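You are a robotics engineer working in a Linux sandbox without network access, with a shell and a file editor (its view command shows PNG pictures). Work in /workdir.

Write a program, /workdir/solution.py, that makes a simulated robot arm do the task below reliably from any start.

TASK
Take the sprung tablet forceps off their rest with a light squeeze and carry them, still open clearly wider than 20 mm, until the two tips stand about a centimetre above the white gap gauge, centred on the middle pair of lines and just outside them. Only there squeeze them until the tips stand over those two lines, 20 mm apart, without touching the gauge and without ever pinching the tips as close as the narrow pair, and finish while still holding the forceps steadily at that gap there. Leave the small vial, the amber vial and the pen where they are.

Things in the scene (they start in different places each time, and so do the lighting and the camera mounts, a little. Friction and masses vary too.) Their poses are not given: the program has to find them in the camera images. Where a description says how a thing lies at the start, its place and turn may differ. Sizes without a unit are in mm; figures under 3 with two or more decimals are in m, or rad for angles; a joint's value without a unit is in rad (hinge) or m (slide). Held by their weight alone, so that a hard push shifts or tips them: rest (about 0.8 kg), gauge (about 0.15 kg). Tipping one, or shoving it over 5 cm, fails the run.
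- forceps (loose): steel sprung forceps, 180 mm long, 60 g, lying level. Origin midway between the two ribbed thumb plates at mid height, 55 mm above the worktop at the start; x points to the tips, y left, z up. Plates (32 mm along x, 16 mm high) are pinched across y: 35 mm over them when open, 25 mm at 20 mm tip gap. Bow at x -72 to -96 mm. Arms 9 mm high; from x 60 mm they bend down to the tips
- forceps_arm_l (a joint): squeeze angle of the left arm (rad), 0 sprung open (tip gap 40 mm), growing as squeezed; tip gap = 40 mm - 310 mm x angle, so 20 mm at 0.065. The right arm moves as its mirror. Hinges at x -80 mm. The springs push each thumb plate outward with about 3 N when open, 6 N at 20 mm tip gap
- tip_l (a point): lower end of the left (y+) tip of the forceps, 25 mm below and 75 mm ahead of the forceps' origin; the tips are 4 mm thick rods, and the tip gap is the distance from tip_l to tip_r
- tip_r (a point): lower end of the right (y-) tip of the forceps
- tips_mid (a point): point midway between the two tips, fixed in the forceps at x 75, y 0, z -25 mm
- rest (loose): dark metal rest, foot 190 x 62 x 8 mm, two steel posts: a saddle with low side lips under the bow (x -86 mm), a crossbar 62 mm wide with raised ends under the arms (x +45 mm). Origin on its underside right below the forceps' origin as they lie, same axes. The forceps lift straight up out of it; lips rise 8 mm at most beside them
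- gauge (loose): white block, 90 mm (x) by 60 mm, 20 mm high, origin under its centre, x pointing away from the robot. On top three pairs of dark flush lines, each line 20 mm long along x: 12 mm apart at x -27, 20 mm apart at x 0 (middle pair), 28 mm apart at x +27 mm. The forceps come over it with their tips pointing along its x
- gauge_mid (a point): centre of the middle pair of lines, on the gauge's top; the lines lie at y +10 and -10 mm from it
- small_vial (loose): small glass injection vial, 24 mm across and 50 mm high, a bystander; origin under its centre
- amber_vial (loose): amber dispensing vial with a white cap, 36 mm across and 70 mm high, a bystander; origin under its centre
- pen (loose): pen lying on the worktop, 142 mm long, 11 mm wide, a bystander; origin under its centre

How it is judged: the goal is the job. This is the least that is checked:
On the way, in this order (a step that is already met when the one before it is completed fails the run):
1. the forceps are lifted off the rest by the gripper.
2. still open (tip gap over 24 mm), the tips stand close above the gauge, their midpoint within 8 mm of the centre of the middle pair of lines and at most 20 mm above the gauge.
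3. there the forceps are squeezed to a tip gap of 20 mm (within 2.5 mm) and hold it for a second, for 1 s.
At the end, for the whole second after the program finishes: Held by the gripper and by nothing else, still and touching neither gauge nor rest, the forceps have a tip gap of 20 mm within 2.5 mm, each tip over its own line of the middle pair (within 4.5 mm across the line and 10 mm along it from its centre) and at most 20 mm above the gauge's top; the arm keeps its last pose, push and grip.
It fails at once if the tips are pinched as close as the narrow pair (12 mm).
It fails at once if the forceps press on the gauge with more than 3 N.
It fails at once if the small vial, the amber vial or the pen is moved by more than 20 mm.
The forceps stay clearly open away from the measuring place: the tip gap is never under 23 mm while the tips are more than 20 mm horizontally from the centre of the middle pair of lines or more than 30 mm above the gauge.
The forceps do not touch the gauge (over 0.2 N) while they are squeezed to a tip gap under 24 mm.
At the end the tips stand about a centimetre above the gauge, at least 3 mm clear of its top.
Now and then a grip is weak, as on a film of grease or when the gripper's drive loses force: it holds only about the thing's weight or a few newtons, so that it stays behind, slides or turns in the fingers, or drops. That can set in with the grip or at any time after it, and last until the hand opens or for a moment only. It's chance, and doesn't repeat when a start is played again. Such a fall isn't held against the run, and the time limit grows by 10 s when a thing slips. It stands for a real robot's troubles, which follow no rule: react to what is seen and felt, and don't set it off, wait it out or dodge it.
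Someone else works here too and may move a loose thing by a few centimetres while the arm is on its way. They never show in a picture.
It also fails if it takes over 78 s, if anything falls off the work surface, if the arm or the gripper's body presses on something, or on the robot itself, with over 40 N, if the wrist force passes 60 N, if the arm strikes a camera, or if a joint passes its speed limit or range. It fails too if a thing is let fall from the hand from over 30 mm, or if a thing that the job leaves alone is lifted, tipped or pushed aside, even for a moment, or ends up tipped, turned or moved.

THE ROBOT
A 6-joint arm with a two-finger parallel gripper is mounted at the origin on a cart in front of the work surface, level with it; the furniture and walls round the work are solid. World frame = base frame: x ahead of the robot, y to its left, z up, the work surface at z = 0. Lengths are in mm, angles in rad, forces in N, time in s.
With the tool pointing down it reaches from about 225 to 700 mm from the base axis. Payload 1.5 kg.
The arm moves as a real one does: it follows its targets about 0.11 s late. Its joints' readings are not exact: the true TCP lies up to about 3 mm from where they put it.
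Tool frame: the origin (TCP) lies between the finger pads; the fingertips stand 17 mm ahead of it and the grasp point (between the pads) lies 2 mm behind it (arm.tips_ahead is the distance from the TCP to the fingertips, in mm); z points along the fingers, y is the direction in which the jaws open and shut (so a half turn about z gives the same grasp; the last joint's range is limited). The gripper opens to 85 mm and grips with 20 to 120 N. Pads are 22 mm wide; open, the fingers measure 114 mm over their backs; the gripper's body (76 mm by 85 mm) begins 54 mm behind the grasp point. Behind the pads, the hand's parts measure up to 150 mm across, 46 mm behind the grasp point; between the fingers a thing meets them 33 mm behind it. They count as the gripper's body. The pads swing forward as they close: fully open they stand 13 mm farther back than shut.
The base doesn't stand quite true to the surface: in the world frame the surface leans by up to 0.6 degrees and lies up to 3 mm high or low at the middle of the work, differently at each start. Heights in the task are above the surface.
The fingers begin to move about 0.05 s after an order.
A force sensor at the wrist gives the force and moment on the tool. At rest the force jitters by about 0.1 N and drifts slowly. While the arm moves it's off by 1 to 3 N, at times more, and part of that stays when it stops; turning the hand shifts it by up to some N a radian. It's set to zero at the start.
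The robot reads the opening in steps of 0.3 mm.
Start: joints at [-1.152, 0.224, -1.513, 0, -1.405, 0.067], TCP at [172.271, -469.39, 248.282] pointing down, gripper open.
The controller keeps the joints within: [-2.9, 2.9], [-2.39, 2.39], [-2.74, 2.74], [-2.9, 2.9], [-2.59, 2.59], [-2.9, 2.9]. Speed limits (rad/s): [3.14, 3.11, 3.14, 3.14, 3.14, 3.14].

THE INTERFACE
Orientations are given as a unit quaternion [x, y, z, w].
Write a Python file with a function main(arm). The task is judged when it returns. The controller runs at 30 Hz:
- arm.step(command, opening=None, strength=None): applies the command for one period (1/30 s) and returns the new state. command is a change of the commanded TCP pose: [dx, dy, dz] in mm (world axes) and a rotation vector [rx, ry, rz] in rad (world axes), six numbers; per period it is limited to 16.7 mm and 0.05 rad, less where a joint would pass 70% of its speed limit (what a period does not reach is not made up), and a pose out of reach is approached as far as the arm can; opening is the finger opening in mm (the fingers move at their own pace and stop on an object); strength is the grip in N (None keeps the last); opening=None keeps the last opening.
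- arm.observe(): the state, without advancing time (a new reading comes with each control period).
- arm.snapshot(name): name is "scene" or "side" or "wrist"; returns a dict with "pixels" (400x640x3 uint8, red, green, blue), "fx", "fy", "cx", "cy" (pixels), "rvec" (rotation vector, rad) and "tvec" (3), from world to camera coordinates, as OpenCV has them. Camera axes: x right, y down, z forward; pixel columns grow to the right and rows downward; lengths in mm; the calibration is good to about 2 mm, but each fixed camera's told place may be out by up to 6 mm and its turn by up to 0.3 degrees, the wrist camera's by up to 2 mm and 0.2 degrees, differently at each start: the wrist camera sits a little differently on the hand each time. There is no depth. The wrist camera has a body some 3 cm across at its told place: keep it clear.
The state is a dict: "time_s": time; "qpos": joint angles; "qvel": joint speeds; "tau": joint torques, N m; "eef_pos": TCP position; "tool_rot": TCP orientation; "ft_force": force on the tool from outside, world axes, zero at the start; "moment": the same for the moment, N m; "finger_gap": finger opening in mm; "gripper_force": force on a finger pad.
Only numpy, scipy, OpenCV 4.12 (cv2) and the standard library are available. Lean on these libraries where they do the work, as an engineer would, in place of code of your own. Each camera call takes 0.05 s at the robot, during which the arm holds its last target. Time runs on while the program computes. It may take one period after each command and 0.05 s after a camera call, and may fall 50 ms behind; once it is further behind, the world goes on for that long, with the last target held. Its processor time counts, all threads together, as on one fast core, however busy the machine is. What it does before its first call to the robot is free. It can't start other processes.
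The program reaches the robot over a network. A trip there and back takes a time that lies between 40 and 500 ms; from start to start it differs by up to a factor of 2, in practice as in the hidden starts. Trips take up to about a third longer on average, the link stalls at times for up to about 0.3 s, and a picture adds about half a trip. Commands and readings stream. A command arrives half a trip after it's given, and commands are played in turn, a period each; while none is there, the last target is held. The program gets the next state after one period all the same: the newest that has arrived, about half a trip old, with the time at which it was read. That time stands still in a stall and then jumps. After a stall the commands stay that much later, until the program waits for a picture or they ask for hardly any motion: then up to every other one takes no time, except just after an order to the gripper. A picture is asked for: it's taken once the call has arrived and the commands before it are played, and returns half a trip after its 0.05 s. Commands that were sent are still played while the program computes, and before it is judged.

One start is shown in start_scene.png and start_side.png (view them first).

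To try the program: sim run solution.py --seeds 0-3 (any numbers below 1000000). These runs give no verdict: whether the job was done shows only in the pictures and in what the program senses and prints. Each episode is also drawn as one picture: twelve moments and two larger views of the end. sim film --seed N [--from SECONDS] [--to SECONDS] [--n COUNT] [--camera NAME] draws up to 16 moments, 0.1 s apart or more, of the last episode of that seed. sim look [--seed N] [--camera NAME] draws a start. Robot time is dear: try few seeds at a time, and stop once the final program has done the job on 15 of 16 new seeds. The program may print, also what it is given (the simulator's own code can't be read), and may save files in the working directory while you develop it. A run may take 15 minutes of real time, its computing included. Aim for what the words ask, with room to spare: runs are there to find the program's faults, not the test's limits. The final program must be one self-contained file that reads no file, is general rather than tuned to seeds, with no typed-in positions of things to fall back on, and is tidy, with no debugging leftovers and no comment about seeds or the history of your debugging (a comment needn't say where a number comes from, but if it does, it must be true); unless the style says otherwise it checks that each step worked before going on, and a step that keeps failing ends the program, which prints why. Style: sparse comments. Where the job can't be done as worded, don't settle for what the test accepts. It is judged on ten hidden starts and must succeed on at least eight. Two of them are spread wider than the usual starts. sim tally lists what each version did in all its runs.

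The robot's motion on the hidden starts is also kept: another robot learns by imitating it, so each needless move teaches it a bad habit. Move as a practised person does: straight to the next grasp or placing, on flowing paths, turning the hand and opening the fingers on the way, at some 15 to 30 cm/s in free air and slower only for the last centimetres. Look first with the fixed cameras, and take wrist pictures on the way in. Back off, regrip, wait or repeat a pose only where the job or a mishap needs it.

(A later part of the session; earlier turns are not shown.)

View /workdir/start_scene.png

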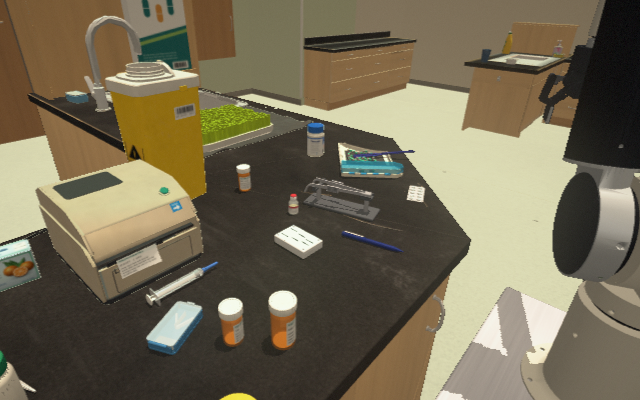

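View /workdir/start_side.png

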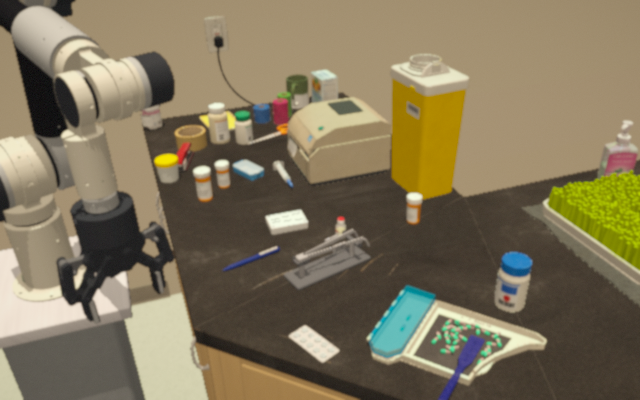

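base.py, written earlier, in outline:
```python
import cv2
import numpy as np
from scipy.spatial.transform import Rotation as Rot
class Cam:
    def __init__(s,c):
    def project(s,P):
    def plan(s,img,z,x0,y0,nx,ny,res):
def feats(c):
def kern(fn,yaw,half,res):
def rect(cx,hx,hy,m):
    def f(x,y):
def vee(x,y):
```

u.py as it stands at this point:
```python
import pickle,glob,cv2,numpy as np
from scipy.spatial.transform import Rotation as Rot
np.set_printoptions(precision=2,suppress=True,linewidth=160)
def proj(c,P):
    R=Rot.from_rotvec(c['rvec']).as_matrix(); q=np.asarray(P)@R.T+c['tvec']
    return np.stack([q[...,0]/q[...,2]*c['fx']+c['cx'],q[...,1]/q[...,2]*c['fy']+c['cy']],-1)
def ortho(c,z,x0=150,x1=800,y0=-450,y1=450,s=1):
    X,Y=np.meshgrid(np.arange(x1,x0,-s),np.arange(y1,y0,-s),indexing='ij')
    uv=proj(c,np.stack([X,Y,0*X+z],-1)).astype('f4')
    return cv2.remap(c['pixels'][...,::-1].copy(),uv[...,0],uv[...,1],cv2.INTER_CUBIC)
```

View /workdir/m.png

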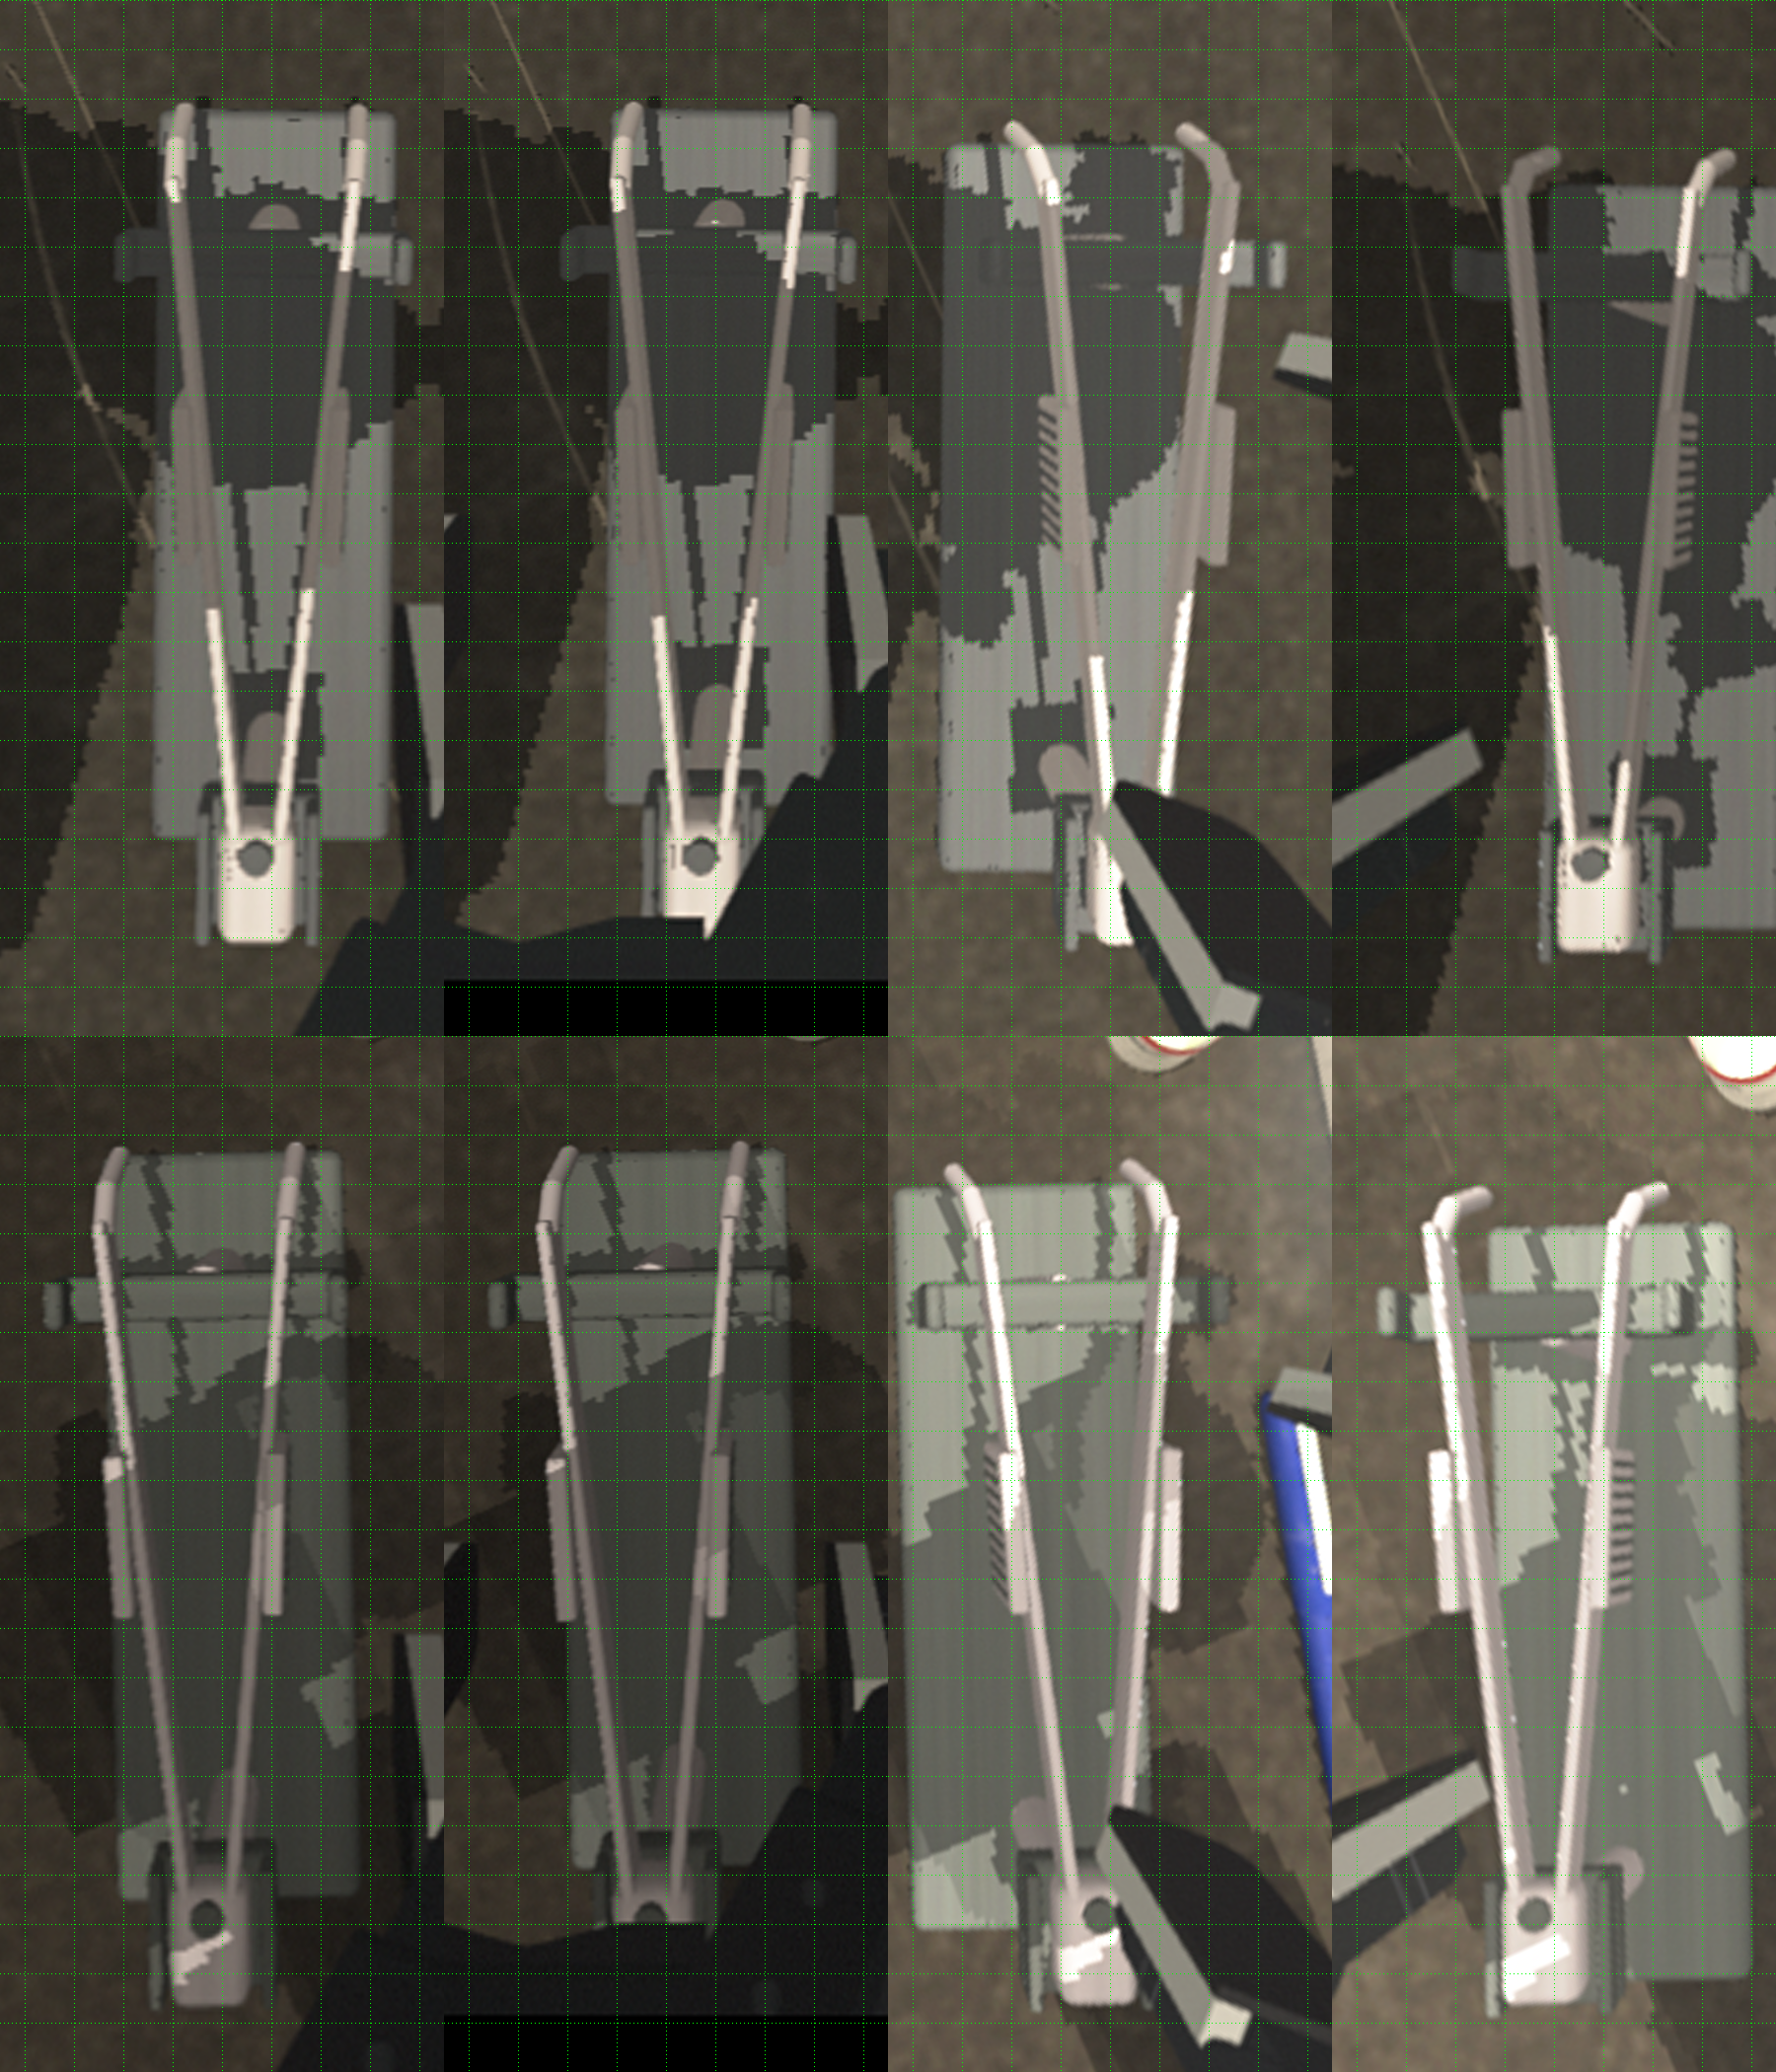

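```bash
cd /workdir; cat > vis.py <<'E'
import itertools
from base import *
from scipy.ndimage import map_coordinates
CUBE=np.array(list(itertools.product((-1,1),repeat=3)),float)
def box(c,h): return np.asarray(c)+CUBE*h
def bar(a,b,hw,hh):
    a,b=np.array(a,float),np.array(b,float)
    return np.vstack([p+CUBE[:4]*[0,hw,hh] for p in (a,b)])
BALL=np.array([v/np.linalg.norm(v) for v in itertools.product((-1,0,1),repeat=3) if any(v)])
def rod(a,b,r): return np.vstack([np.array(a)+BALL*r,np.array(b)+BALL*r])
SH=dict(y0=4,y1=18.5,hw=1.5,x1=60,kx=69,ky=19.4,kz=-9,r1=2.2,tx=75,tz=-24,r2=2,py=15.7,ps=.6,pw=1.75,bw=8,bh=6,bx0=-96,bx1=-72,z1=0,px=16,ty=20,hh=4.5)
def forceps(a,S=SH):
    g=type('S',(),S)
    arm=[bar((-76,g.y0,0),(g.x1,g.y1,0),g.hw,g.hh),bar((-g.px,g.py-g.ps,0),(g.px,g.py+g.ps,0),g.pw,8),
         rod((g.x1,g.y1,g.z1),(g.kx,g.ky,g.kz),g.r1),rod((g.kx,g.ky,g.kz),(g.tx,g.ty,g.tz),g.r2)]
    c,s=np.cos(a),np.sin(a);M=np.array([[c,-s,0],[s,c,0],[0,0,1]]);h=np.array([-80,4,0])
    arm=[(p-h)@M+h for p in arm]
    return arm+[p*[1,-1,1] for p in arm]+[box(((g.bx0+g.bx1)/2,0,0),((g.bx1-g.bx0)/2,g.bw,g.bh))]
def features(c):
    L=np.log(c.rgb.astype('f4')+20)
    M=np.array([[1/3,1/3,1/3],[3,0,-3],[2.5,-5,2.5]],'f4')
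    return cv2.GaussianBlur(cv2.transform(L,M),(0,0),.8)
def hull(uv): return cv2.convexHull(uv.astype('f4'),returnPoints=False)[:,0]
def inside(poly,pts,m):
    e=np.roll(poly,-1,0)-poly; n=np.c_[e[:,1],-e[:,0]]; n/=np.linalg.norm(n,axis=1,keepdims=True)+1e-9
    return (pts@n.T-(poly*n).sum(1)).max(1)<m
def outline(c,parts,occ=(),step=4):
    polys=[];I=[];J=[];T=[];K=[];o=0
    for k,p in enumerate(parts):
        uv=c.project(p);h=hull(uv);q=uv[h];polys.append(q)
        l=np.linalg.norm(np.roll(q,-1,0)-q,axis=1);cum=np.r_[0,np.cumsum(l)]
        s=np.arange(step/2,min(cum[-1],3000),step);e=np.searchsorted(cum,s)-1
        I.append(o+h[e]);J.append(o+np.roll(h,-1)[e]);T.append((s-cum[e])/l[e]);K.append(np.full(len(s),k));o+=len(p)
    I,J,T,K=map(np.concatenate,(I,J,T,K));uv=c.project(np.vstack(parts))
    e=uv[J]-uv[I];pts=uv[I]+T[:,None]*e;n=np.c_[e[:,1],-e[:,0]]/np.linalg.norm(e,axis=1,keepdims=True)
    ok=(pts>5).all(1)&(pts<[634,394]).all(1)
    for k,q in enumerate(polys): ok&=(K==k)|~inside(q,pts+1.5*n,0)
    for p in occ:
        uv=c.project(p);ok&=~inside(uv[hull(uv)],pts,3)
    return I[ok],J[ok],T[ok],pts[ok],n[ok]
def search(F,pts,n,r):
    s=np.arange(-r-1,r+1.01,.5);g=(pts[:,None]+s[None,:,None]*n[:,None]).astype('f4')
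    t=(np.c_[-n[:,1],n[:,0]][:,None]*1.2).astype('f4')
    P=sum(cv2.remap(F,g+k*t,None,cv2.INTER_LINEAR,borderMode=cv2.BORDER_REPLICATE) for k in(-1,0,1))/3
    G=np.linalg.norm(P[:,2:]-P[:,:-2],axis=2);s=s[1:-1]
    a,b,c=G[:,:-2],G[:,1:-1],G[:,2:];s=s[1:-1]
    W=((b>=a)&(b>c))*b/(b+.06)*np.exp(-.5*(s/(.6*r))**2)
    k=W.argmax(1);i=np.arange(len(k));a,b,c=a[i,k],b[i,k],c[i,k]
    d=s[k]+.25*np.clip((a-c)/(a-2*b+c-1e-9),-1,1)
    return d,np.clip((b-.025)/.05,0,1)*(W[i,k]>0)
def fit(model,x0,sig,views,ranges=(8,6,4,3,2,2),start=None):
    x=np.array(x0 if start is None else start,float);sig=np.array(sig,float)
    for r in ranges:
        A=[];B=[];Wt=[]
        for k,(c,F,occ) in enumerate(views):
            parts=model(x,k);I,J,T,pts,n=outline(c,parts,occ);d,w=search(F,pts,n,r);Jm=[]
            for j in range(len(x)):
                y=x.copy();y[j]+=sig[j]*1e-3;uv=c.project(np.vstack(model(y,k)))
                Jm.append((((uv[I]+T[:,None]*(uv[J]-uv[I]))-pts)*n).sum(1)*1e3)
            A.append(np.array(Jm).T);B.append(d);Wt.append(w)
        A,B,Wt=np.vstack(A),np.concatenate(B),np.concatenate(Wt);u=np.zeros(len(x))
        for it in range(4):
            e=B-A@u;w=Wt/(1+(e/(r/4))**2)
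            H=A.T@(A*w[:,None])+np.eye(len(x));u=np.linalg.solve(H,A.T@(w*B)-(x-x0)/sig)
        x+=u*sig
    return x,np.mean(Wt*(abs(e)<1)),np.sqrt(np.diag(np.linalg.inv(H)))*sig
def hand(s):
    R=Rot.from_quat(s['tool_rot']).as_matrix();g=s['finger_gap']/2
    P=[box((0,g+4,-3),(12,5,21)),box((0,g+14,-22),(10,13,22)),np.vstack([box((0,g+12,-30),(19,14,8)),box((0,40,-62),(21,33,8))])]
    P+=[p*[1,-1,1] for p in P]+[box((0,0,-62),(22,45,8))]
    return [p@R.T+s['eef_pos'] for p in P]
def draw(c,parts,occ=(),k=3):
    im=cv2.resize(c.rgb[...,::-1],None,fx=k,fy=k,interpolation=cv2.INTER_CUBIC)
    for p in outline(c,parts,occ)[3]: cv2.circle(im,tuple(int(round(v)) for v in (p+.5)*k-.5),1,(0,255,0),-1)
    for p in occ:
        uv=c.project(p);cv2.polylines(im,[((uv[hull(uv)]+.5)*k).astype('i4')],True,(0,0,255))
    return im
E
cat > cal.py <<'E'
from u import *;from vis import *
views=[];x0=[];poses=[]
for k,off in ((456,(5,-2,0)),(556,(-5,7,0))):
    g,f,log=pickle.load(open(f'd/q{k}.pkl','rb'))
    for i in (2,3,4,5,6):
        c=Cam(log[i][2]);v=(c,features(c),hand(log[i][3]));R=Rot.from_euler('z',f[3]);t=np.array([f[1],f[2],55])+R.apply(off)
        m=lambda x,k,R=R,t=t,S=SH:[p@(R*Rot.from_rotvec(x[3:6])).as_matrix().T+t+R.apply(x[:3]) for p in forceps(0,S)]
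        x,q,sd=fit(m,np.zeros(6),[6,6,4,.01,.01,.05],[v],(12,10,8,6,4,3,2,2));print(x[:3],x[3:]*57,q,sd[:3])
        views.append(v);poses.append((m,x))
keys=list(SH)
def M(x,k):
    m,p=poses[k];n=len(keys);return m(p+x[n+6*k:n+6*k+6],0,S=dict(zip(keys,x[:n])))
sg=[1.]*len(keys)
for k in('x1','bx0','tx','ty','px'): sg[keys.index(k)]=.1
x,q,sd=fit(M,np.r_[list(SH.values()),np.zeros(6*len(views))],np.r_[sg,[2,2,2,.005,.005,.02]*len(views)],views,(3,3,2,2,2,2))
print({k:round(float(v),2) for k,v in zip(keys,x)},q);print(sd[:len(keys)])
for k in range(10): print(poses[k][1][:3]+x[len(keys)+6*k:][:3])
cv2.imwrite('m.png',np.vstack([np.hstack([draw(views[k][0],M(x,k),views[k][2])[200:1200,400:1300] for k in ks]) for ks in((2,3),(7,9))]))
E
python3 cal.py
```

View /workdir/m.png

```text
[-4.91 -3.75  3.98] [0.14 0.01 1.34] 0.4646158 [0.59 0.12 1.14]
[-4.37 -2.28  4.47] [ 0.7   0.14 -0.35] 0.4399135 [0.35 0.11 0.8 ]
[-3.14 -2.31  5.66] [ 0.36 -0.05 -0.55] 0.35270151 [0.33 0.13 0.67]
[-2.17 -1.64  3.57] [-0.27 -0.22  1.42] 0.37547767 [0.39 0.39 0.99]
[-4.61 -1.03 -2.17] [ 0.22 -0.17  0.31] 0.32281286 [0.39 0.31 0.83]
[ 5.32 -2.56  4.  ] [0.75 0.03 1.42] 0.78481 [0.41 0.12 0.92]
[ 2.03 -2.13  0.16] [1.19 0.22 1.38] 0.8200598 [0.52 0.11 0.7 ]
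[-1.44 -2.08  7.16] [1.35 0.19 1.28] 0.6247798 [0.42 0.11 0.55]
[-2.04 -3.82 -3.58] [-0.98  0.05  1.59] 0.7571571 [0.37 0.24 0.77]
[ 2.81 -0.82 -2.29] [ 1.2  -0.25  1.25] 0.7458889 [0.32 0.35 0.87]
{'y0': 4.44, 'y1': 18.51, 'hw': 1.31, 'x1': 59.99, 'kx': 68.82, 'ky': 19.76, 'kz': -8.44, 'r1': 2.01, 'tx': 75.01, 'tz': -23.99, 'r2': 2.07, 'py': 14.72, 'ps': 0.89, 'pw': 2.54, 'bw': 7.42, 'bh': 4.11, 'bx0': -95.98, 'bx1': -72.47, 'z1': 0.44, 'px': 15.94, 'ty': 20.01, 'hh': 4.17} 0.66556925
[0.06 0.05 0.04 0.1  0.33 0.11 0.59 0.07 0.1  0.68 0.08 0.06 0.08 0.06 0.17 0.53 0.1  0.46 0.53 0.09 0.09 0.15]
[-4.22 -3.88  3.3 ]
[-4.28 -2.46  4.12]
[-3.61 -2.65  4.88]
[-2.88 -4.57 -1.09]
[-5.95 -1.79 -0.66]
[ 5.74 -2.31  3.43]
[ 5.37 -2.22  1.48]
[-0.92 -1.96  5.45]
[-1.16 -4.19 -4.95]
[ 3.22 -0.86 -1.98]
```

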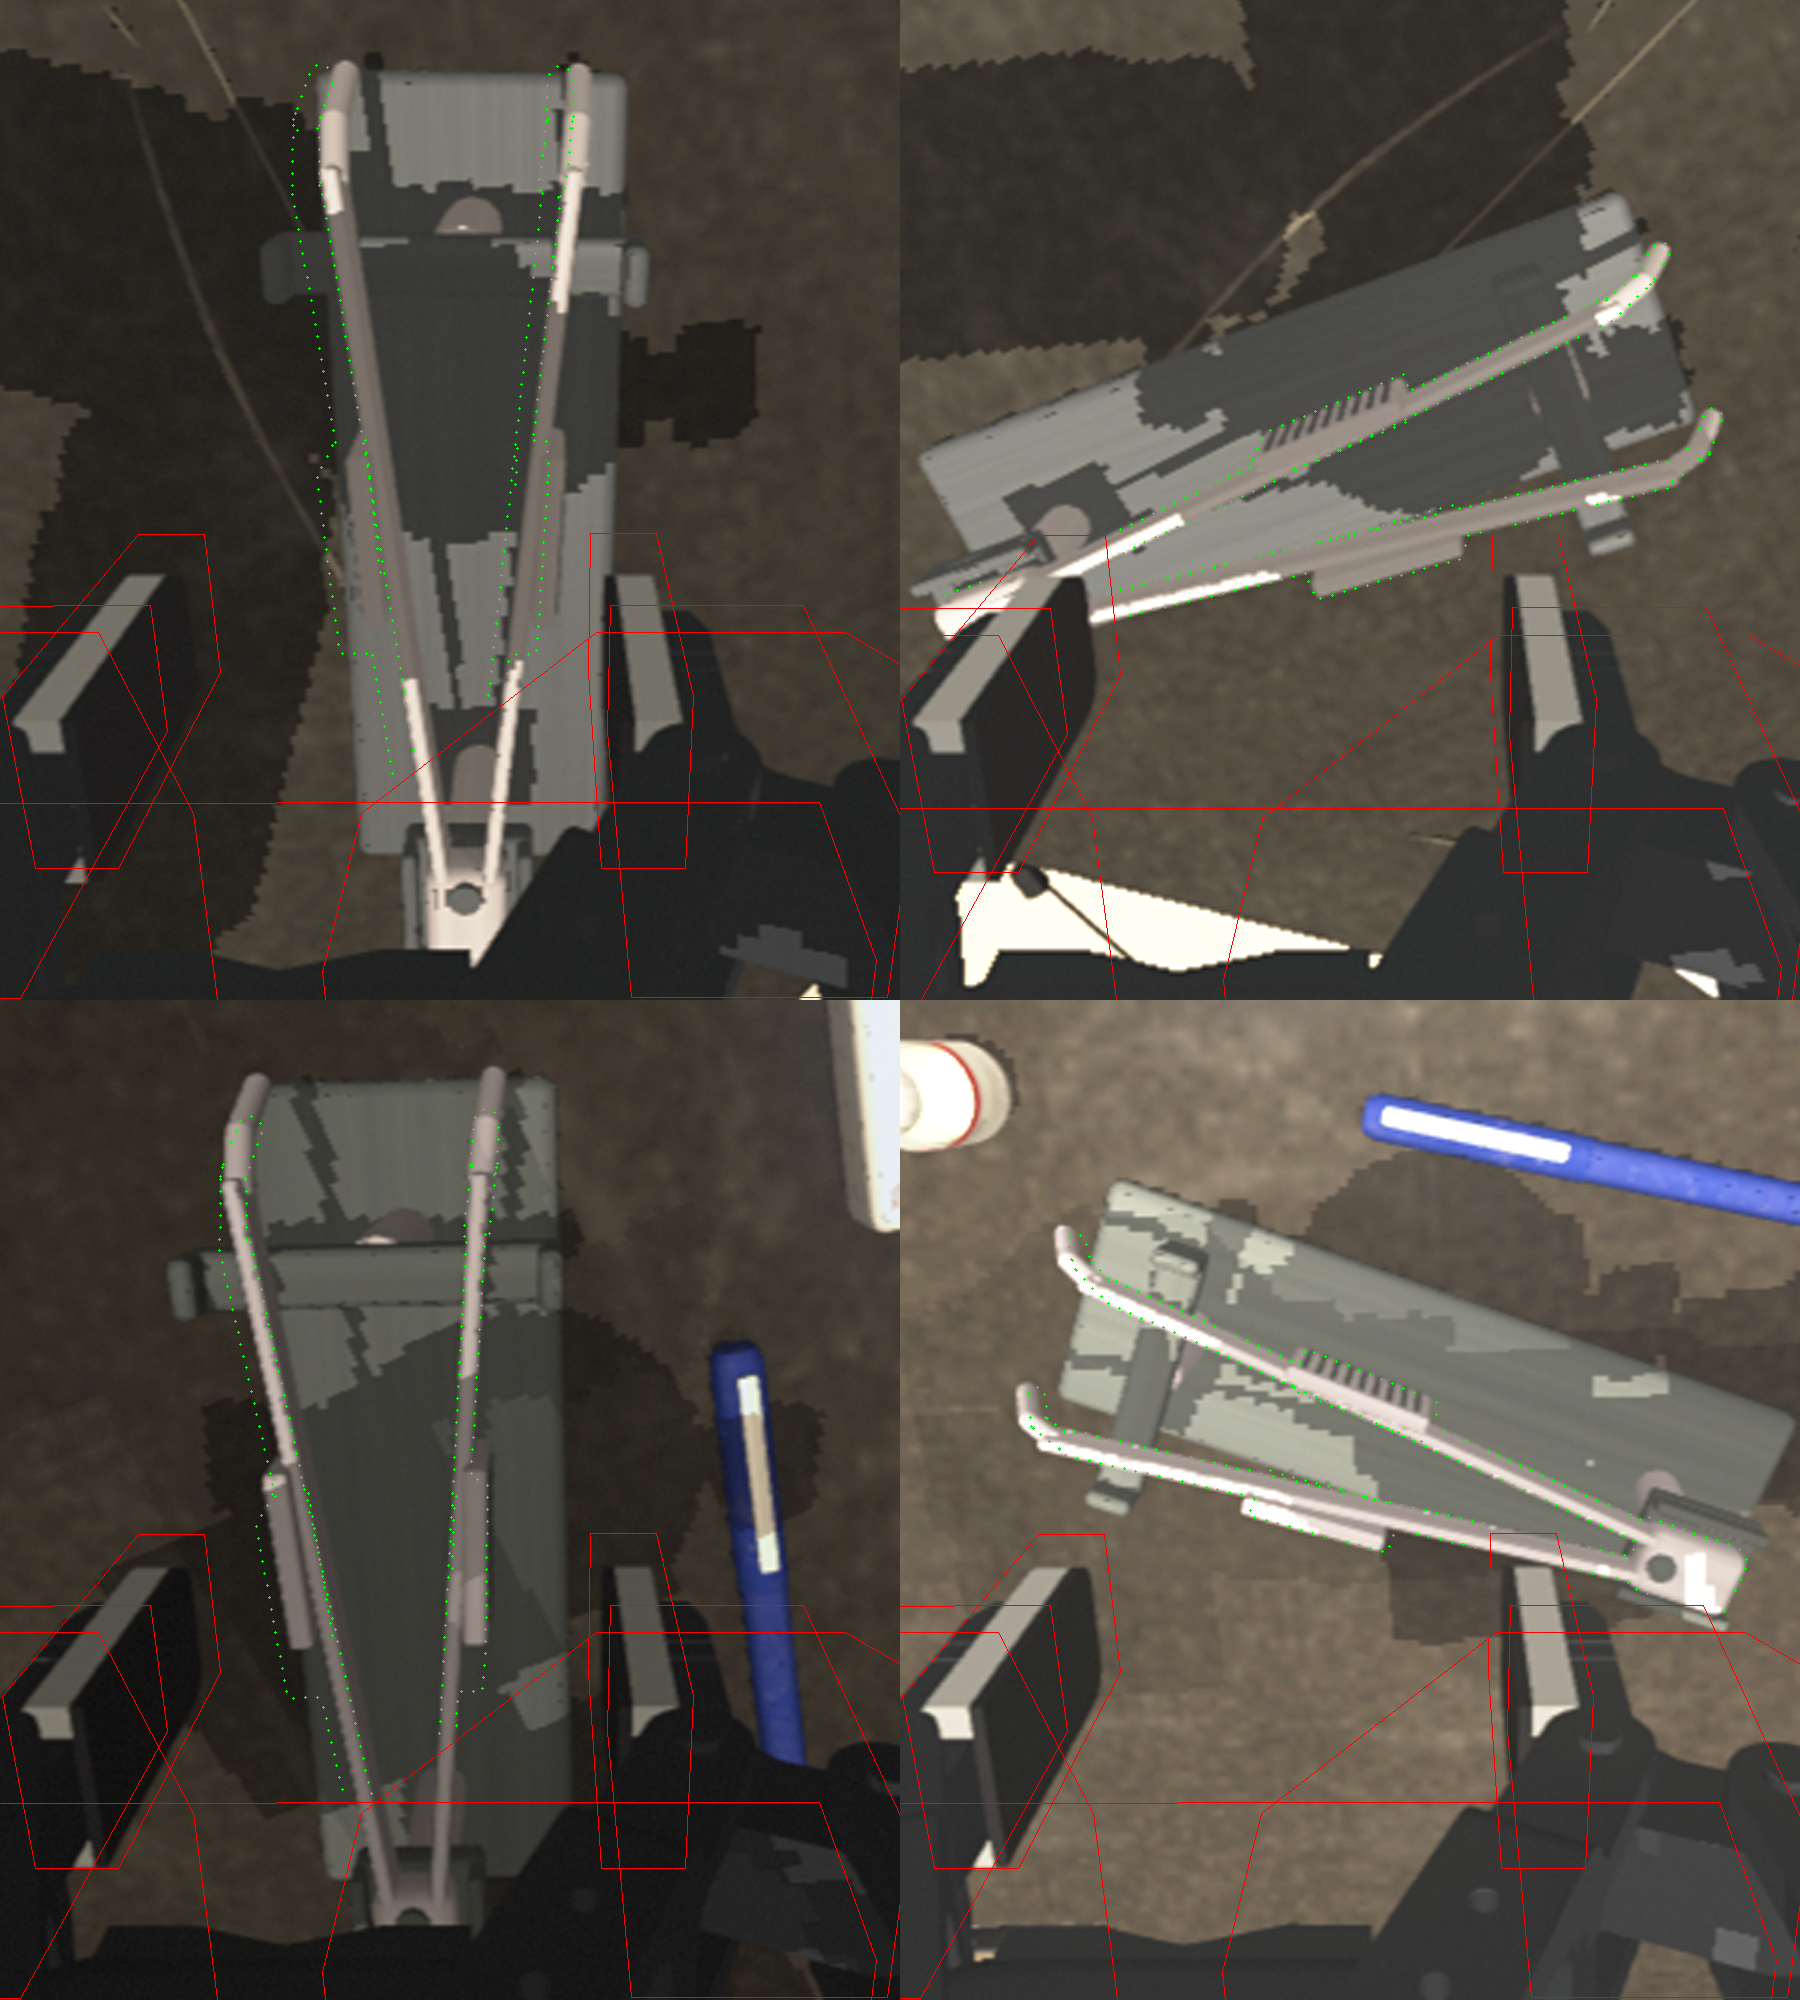

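```bash
cd /workdir; python3 - <<'E'
s=open('vis.py').read()
a=s.index('def hand(');b=s.index('def draw')
s=s[:a]+'''def hand(s):
    R=Rot.from_quat(s['tool_rot']).as_matrix();g=s['finger_gap']/2;b=13*(g/42.5)**3
    P=[box((0,g+4,-2-b),(11,4,19)),box((0,g+14,-25-b),(8,10,22)),np.vstack([box((0,g+16,-42-b),(19,18,6)),box((0,40,-75),(19,22,8))])]
    P+=[p*[1,-1,1] for p in P]+[box((0,0,-80),(19,45,13))]
    return [p@R.T+s['eef_pos'] for p in P]
from scipy.optimize import differential_evolution
def edgemaps(F):
    gx=cv2.Sobel(F,-1,1,0,scale=1/8);gy=cv2.Sobel(F,-1,0,1,scale=1/8);o=np.ones((1,3),'f4')
    a,b,c=(cv2.GaussianBlur(cv2.transform(v,o),(0,0),.7) for v in(gx*gx,gx*gy,gy*gy));k=1/(a+c+.05**2)
    return np.dstack([(a-c)*k,2*b*k,gx[...,0]*np.sqrt(k),gy[...,0]*np.sqrt(k)])
def sweep(model,x0,span,view,pol=0):
    c,F,occ=view;E=edgemaps(F);span=np.array(span,float)
    parts=model(x0,0);I,J,T,pts,n=outline(c,parts,occ)
    def at(x):
        V=np.vstack(model(x,0));return ((V[I]+T[:,None]*(V[J]-V[I]))@c.R.T+c.t).T.ravel()
    free=np.flatnonzero(span);P0=at(x0);D=np.array([(at(x0+np.eye(len(x0))[j]*span*.01)-P0)*100 for j in free]).astype('f4');P0=P0.astype('f4')
    dirs=np.c_[n[:,0]**2-n[:,1]**2,2*n[:,0]*n[:,1],-pol*n]
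    main=np.median(abs(np.diff(pts,axis=0)),0);H=n.T@n;w=np.sqrt(np.einsum('ij,jk,ik->i',n,np.linalg.inv(H),n));w/=w.sum()
    dirs=(dirs*w[:,None]).astype('f4').ravel()
    def cost(U):
        Q=(P0+U.T.astype('f4')@D).reshape(-1,3,len(I))
        e=cv2.remap(E,Q[:,0]/Q[:,2]*float(c.f[0])+float(c.c[0]),Q[:,1]/Q[:,2]*float(c.f[1])+float(c.c[1]),cv2.INTER_LINEAR)
        return -e.reshape(len(Q),-1)@dirs
    r=differential_evolution(cost,[(-1,1)]*len(free),popsize=200//len(free),maxiter=25,init='halton',strategy='randtobest1bin',recombination=.9,vectorized=True,updating='deferred',polish=False,rng=0)
    x=np.array(x0,float);x[free]+=r.x*span[free];return x,-r.fun
'''+s[b:]
s=s.replace("y0=4,y1=18.5,hw=1.5","y0=4.3,y1=18.5,hw=1.4").replace("py=15.7,ps=.6,pw=1.75,bw=8,bh=6","py=15.2,ps=.7,pw=2.2,bw=7.7,bh=5")
open('vis.py','w').write(s)
s=open('cal.py').read()
s=s.replace("x,q,sd=fit(m,np.zeros(6),[6,6,4,.01,.01,.05],[v],(12,10,8,6,4,3,2,2));","import time;t0=time.time();x,sc=sweep(m,np.zeros(6),[12,12,8,0,0,.08],v,.4);print(sc,time.time()-t0,x[:3],end=' ');x,q,sd=fit(m,np.zeros(6),[6,6,4,.01,.01,.05],[v],(3,2,2),x);")
open('cal.py','w').write(s)
E
python3 cal.py
```

View /workdir/m.png

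```text
1.0197566747665405 0.2752995491027832 [-4.   -5.36 -3.44] [-3.44 -5.48  0.29] [ 0.26 -0.06 -0.58] 0.8909645 [0.45 0.08 0.85]
0.9996676445007324 0.042665958404541016 [-3.66 -5.35 -3.3 ] [-3.34 -5.62 -0.45] [ 0.47 -0.03 -0.53] 0.84985626 [0.33 0.06 0.51]
0.9652831554412842 0.0435638427734375 [-3.1  -5.59 -0.87] [-3.21 -5.73 -0.66] [ 0.49 -0.14 -0.53] 0.90574765 [0.28 0.05 0.35]
0.9340531826019287 0.03901863098144531 [-2.94 -5.34 -2.89] [-2.98 -5.19 -2.94] [-1.11 -0.37 -0.49] 0.9226597 [0.24 0.19 0.5 ]
0.9684011936187744 0.048342227935791016 [-3.82 -5.37 -2.28] [-3.83 -5.41 -2.48] [ 1.2  -0.62 -0.57] 0.9229448 [0.21 0.22 0.63]
1.1048307418823242 0.04349470138549805 [ 5.7  -2.09  2.6 ] [ 5.81 -2.37  2.83] [ 0.54 -0.31  1.33] 0.80824053 [0.45 0.11 0.86]
1.0199000835418701 0.04132437705993652 [ 5.6  -2.15  1.3 ] [ 5.92 -2.37  2.29] [ 1.04 -0.39  1.28] 0.92031956 [0.28 0.08 0.44]
0.9667151570320129 0.05027580261230469 [ 5.82 -2.25  2.  ] [ 5.99 -2.4   2.22] [ 1.53 -0.02  1.3 ] 0.8923877 [0.21 0.07 0.31]
0.9223740100860596 0.04779314994812012 [ 6.1  -1.77  2.37] [ 5.94 -1.89  1.72] [-1.65 -0.29  1.67] 0.9259774 [0.22 0.13 0.4 ]
0.976597249507904 0.04607105255126953 [ 5.36 -2.2   1.73] [ 5.19 -2.01  0.97] [ 1.35 -0.47  1.15] 0.88718706 [0.21 0.22 0.52]
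{'y0': 4.5, 'y1': 18.52, 'hw': 1.35, 'x1': 60.0, 'kx': 68.56, 'ky': 19.6, 'kz': -7.78, 'r1': 2.18, 'tx': 75.0, 'tz': -24.21, 'r2': 2.25, 'py': 14.47, 'ps': 0.82, 'pw': 2.72, 'bw': 7.45, 'bh': 4.06, 'bx0': -95.99, 'bx1': -72.07, 'z1': 1.25, 'px': 15.88, 'ty': 20.05, 'hh': 4.08} 0.9101003
[0.05 0.04 0.03 0.1  0.24 0.09 0.46 0.05 0.09 0.51 0.06 0.05 0.06 0.04 0.09 0.33 0.1  0.41 0.42 0.08 0.08 0.13]
[-3.49 -5.42 -0.59]
[-3.39 -5.55 -1.21]
[-3.27 -5.65 -1.47]
[-3.18 -5.16 -2.73]
[-3.92 -5.4  -2.43]
[ 5.73 -2.27  2.7 ]
[ 5.5  -2.25  1.69]
[ 5.39 -2.2   1.23]
[ 5.76 -1.89  1.85]
[ 5.12 -2.14  1.29]
```

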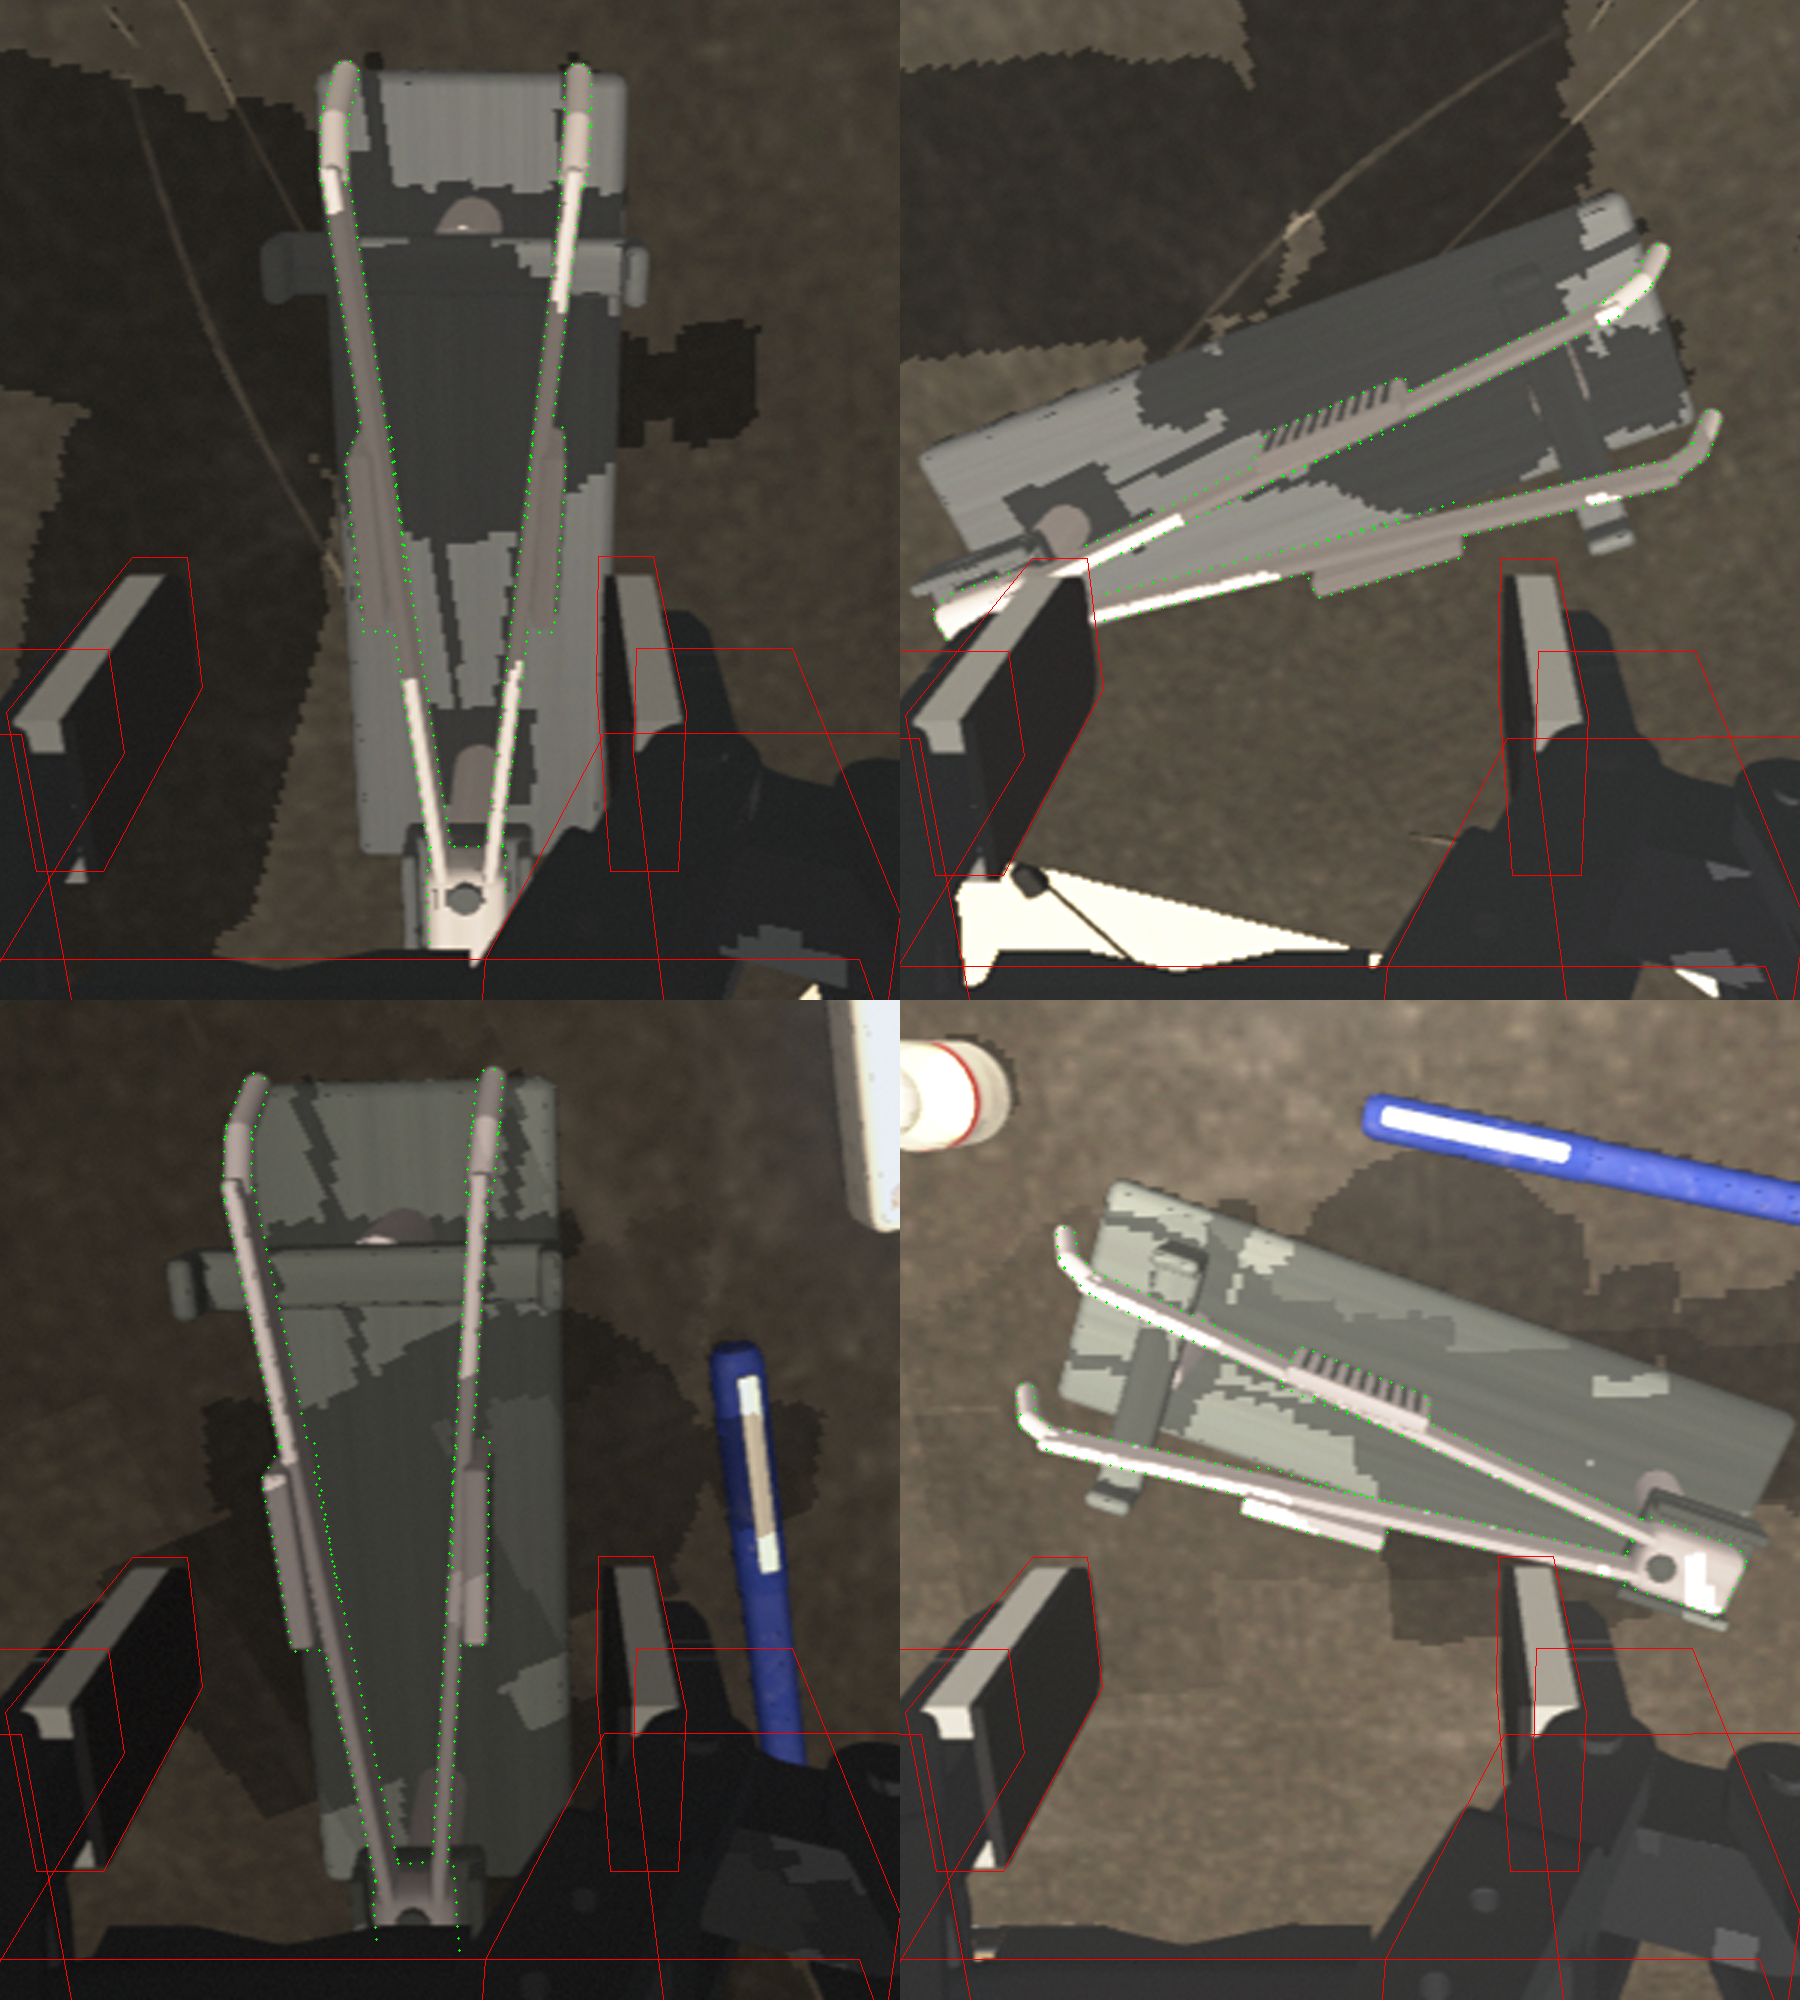

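```bash
cd /workdir; sed -i 's/^SH=.*/SH=dict(y0=4.5,y1=18.5,hw=1.35,x1=60,kx=68.6,ky=19.6,kz=-8,r1=2.1,tx=75,tz=-24,r2=2.1,py=14.6,ps=.8,pw=2.7,bw=7.5,bh=4.2,bx0=-96,bx1=-72,z1=1,px=16,ty=20,hh=4.2)/' vis.py
(cat base.py; grep -v "from base" vis.py; cat <<'E'
import pickle,os
def down(yaw): return Rot.from_euler('z',yaw)*Rot.from_euler('x',np.pi)
def gauge():
    return [box((0,0,-10),(45,30,10))]
def main(arm):
    s=arm.observe(); P=np.array(s['eef_pos']); R=Rot.from_quat(s['tool_rot']); log=[];tr=[]
    def snap(n,tag):
        c=arm.snapshot(n); log.append((tag,n,c,arm.observe())); return Cam(c)
    def go(p,r,T,op=None,op0=None,w8=8):
        nonlocal P,R
        p0,r0=P.copy(),R; w=(r*r0.inv()).as_rotvec(); n=int(T/DT)
        for i in range(1,n+1):
            u=i/n;u=u*u*(3-2*u); q=p0+u*(np.array(p)-p0); rr=Rot.from_rotvec(w*u)*r0
            o=op if op0 is None else op0+(op-op0)*u
            tr.append((o,q,arm.step(np.r_[q-P,(rr*R.inv()).as_rotvec()],o,20))); P,R=q,rr
        for i in range(w8): tr.append((op,P,arm.step(np.zeros(6))))
    g,f=coarse([snap('scene','start'),snap('side','start')]); print(g,f)
    go([f[1],f[2],125],down(f[3]),2.5,55);c=snap('wrist','look');v=(c,features(c),hand(arm.observe()))
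    Rf=Rot.from_euler('z',f[3]);t=np.array([f[1],f[2],55.])
    m=lambda x,k:[p@(Rf*Rot.from_rotvec(x[3:6])).as_matrix().T+t+Rf.apply(x[:3]) for p in forceps(0)]
    x,sc=sweep(m,np.zeros(6),[14,14,8,0,0,.1],v,.4);x,q,sd=fit(m,np.zeros(6),[6,6,4,.01,.01,.05],[v],(3,2,2),x);print(x,q,sc)
    if q<.7: return
    p=t+Rf.apply(x[:3]);r=down(f[3]+x[5])
    go(p+[0,0,35],r,.6,w8=0);go(p,r,.6);snap('wrist','open')
    go(p,r,1,29.5,55,20);snap('wrist','closed')
    go(p+[0,0,55],r,.8);snap('wrist','lift')
    c,s_=np.cos(g[3]),np.sin(g[3]);r=down(g[3]);p=np.array([g[1]-75*c,g[2]-75*s_,0])
    go(p+[0,0,105],r,1.8);snap('wrist','hover')
    go(p+[0,0,60],r,1);snap('wrist','low');snap('scene','low');snap('side','low')
    o=29.5
    for o2 in (27,25,24):
        go(P,r,.5,o2,o,15);o=o2;snap('wrist',f'o{o}')
    snap('scene','sq');snap('side','sq')
    go(P,r,.5,29.5,o);go(p+[-60,0,110],r,1);go(P,r,.3,55,w8=30);snap('wrist','drop');snap('scene','drop');snap('side','drop')
    pickle.dump((g,f,log,tr,x),open(f'/workdir/d/r{int(f[1])}.pkl','wb'))
E
) > probe3.py; sim run probe3.py --seeds 1-2; ls d
```

```text
seed 1: ran (5.33 s, 0.47 s of it while the program computed)
  peaks (forces smoothed over 0.04 s; joint_speed as a share of its limit): {'wrist_N': 0.84, 'joint_speed': 0.2}
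  printed:
    (0.7481529116630554, 468, 126, np.float64(-0.10471975511965978)) (0.6752935647964478, 456, -118, np.float64(0.6283185307179586))
    [-9.41975352e+00 -6.79304147e+00 -5.13148473e+00 -7.74558432e-04
     -4.44221096e-04 -8.17849210e-02] 0.32902962 0.36599743366241455
seed 2: ran (22.57 s, 0.47 s of it while the program computed)
  peaks (forces smoothed over 0.04 s; joint_speed as a share of its limit): {'wrist_N': 12.44, 'joint_speed': 0.32}; upsets: ['gauge was moved 19 mm at 10.0 s']
  printed:
    (0.6987355947494507, 600, -226, np.float64(-0.3141592653589793)) (1.024680256843567, 632, 102, np.float64(0.0))
    [-7.64620230e-02 -7.83261976e+00  1.36727364e+00  4.98478464e-03
     -5.74196361e-03  4.18528874e-02] 0.8807761 0.9693140983581543
seed 1 drawn, picture: /workdir/pics/film_8_1.png
seed 2 drawn, picture: /workdir/pics/film_8_2.png
2 run
p0_979.pkl
p1_978.pkl
p2_976.pkl
p3_977.pkl
q456.pkl
q556.pkl
r632.pkl
```

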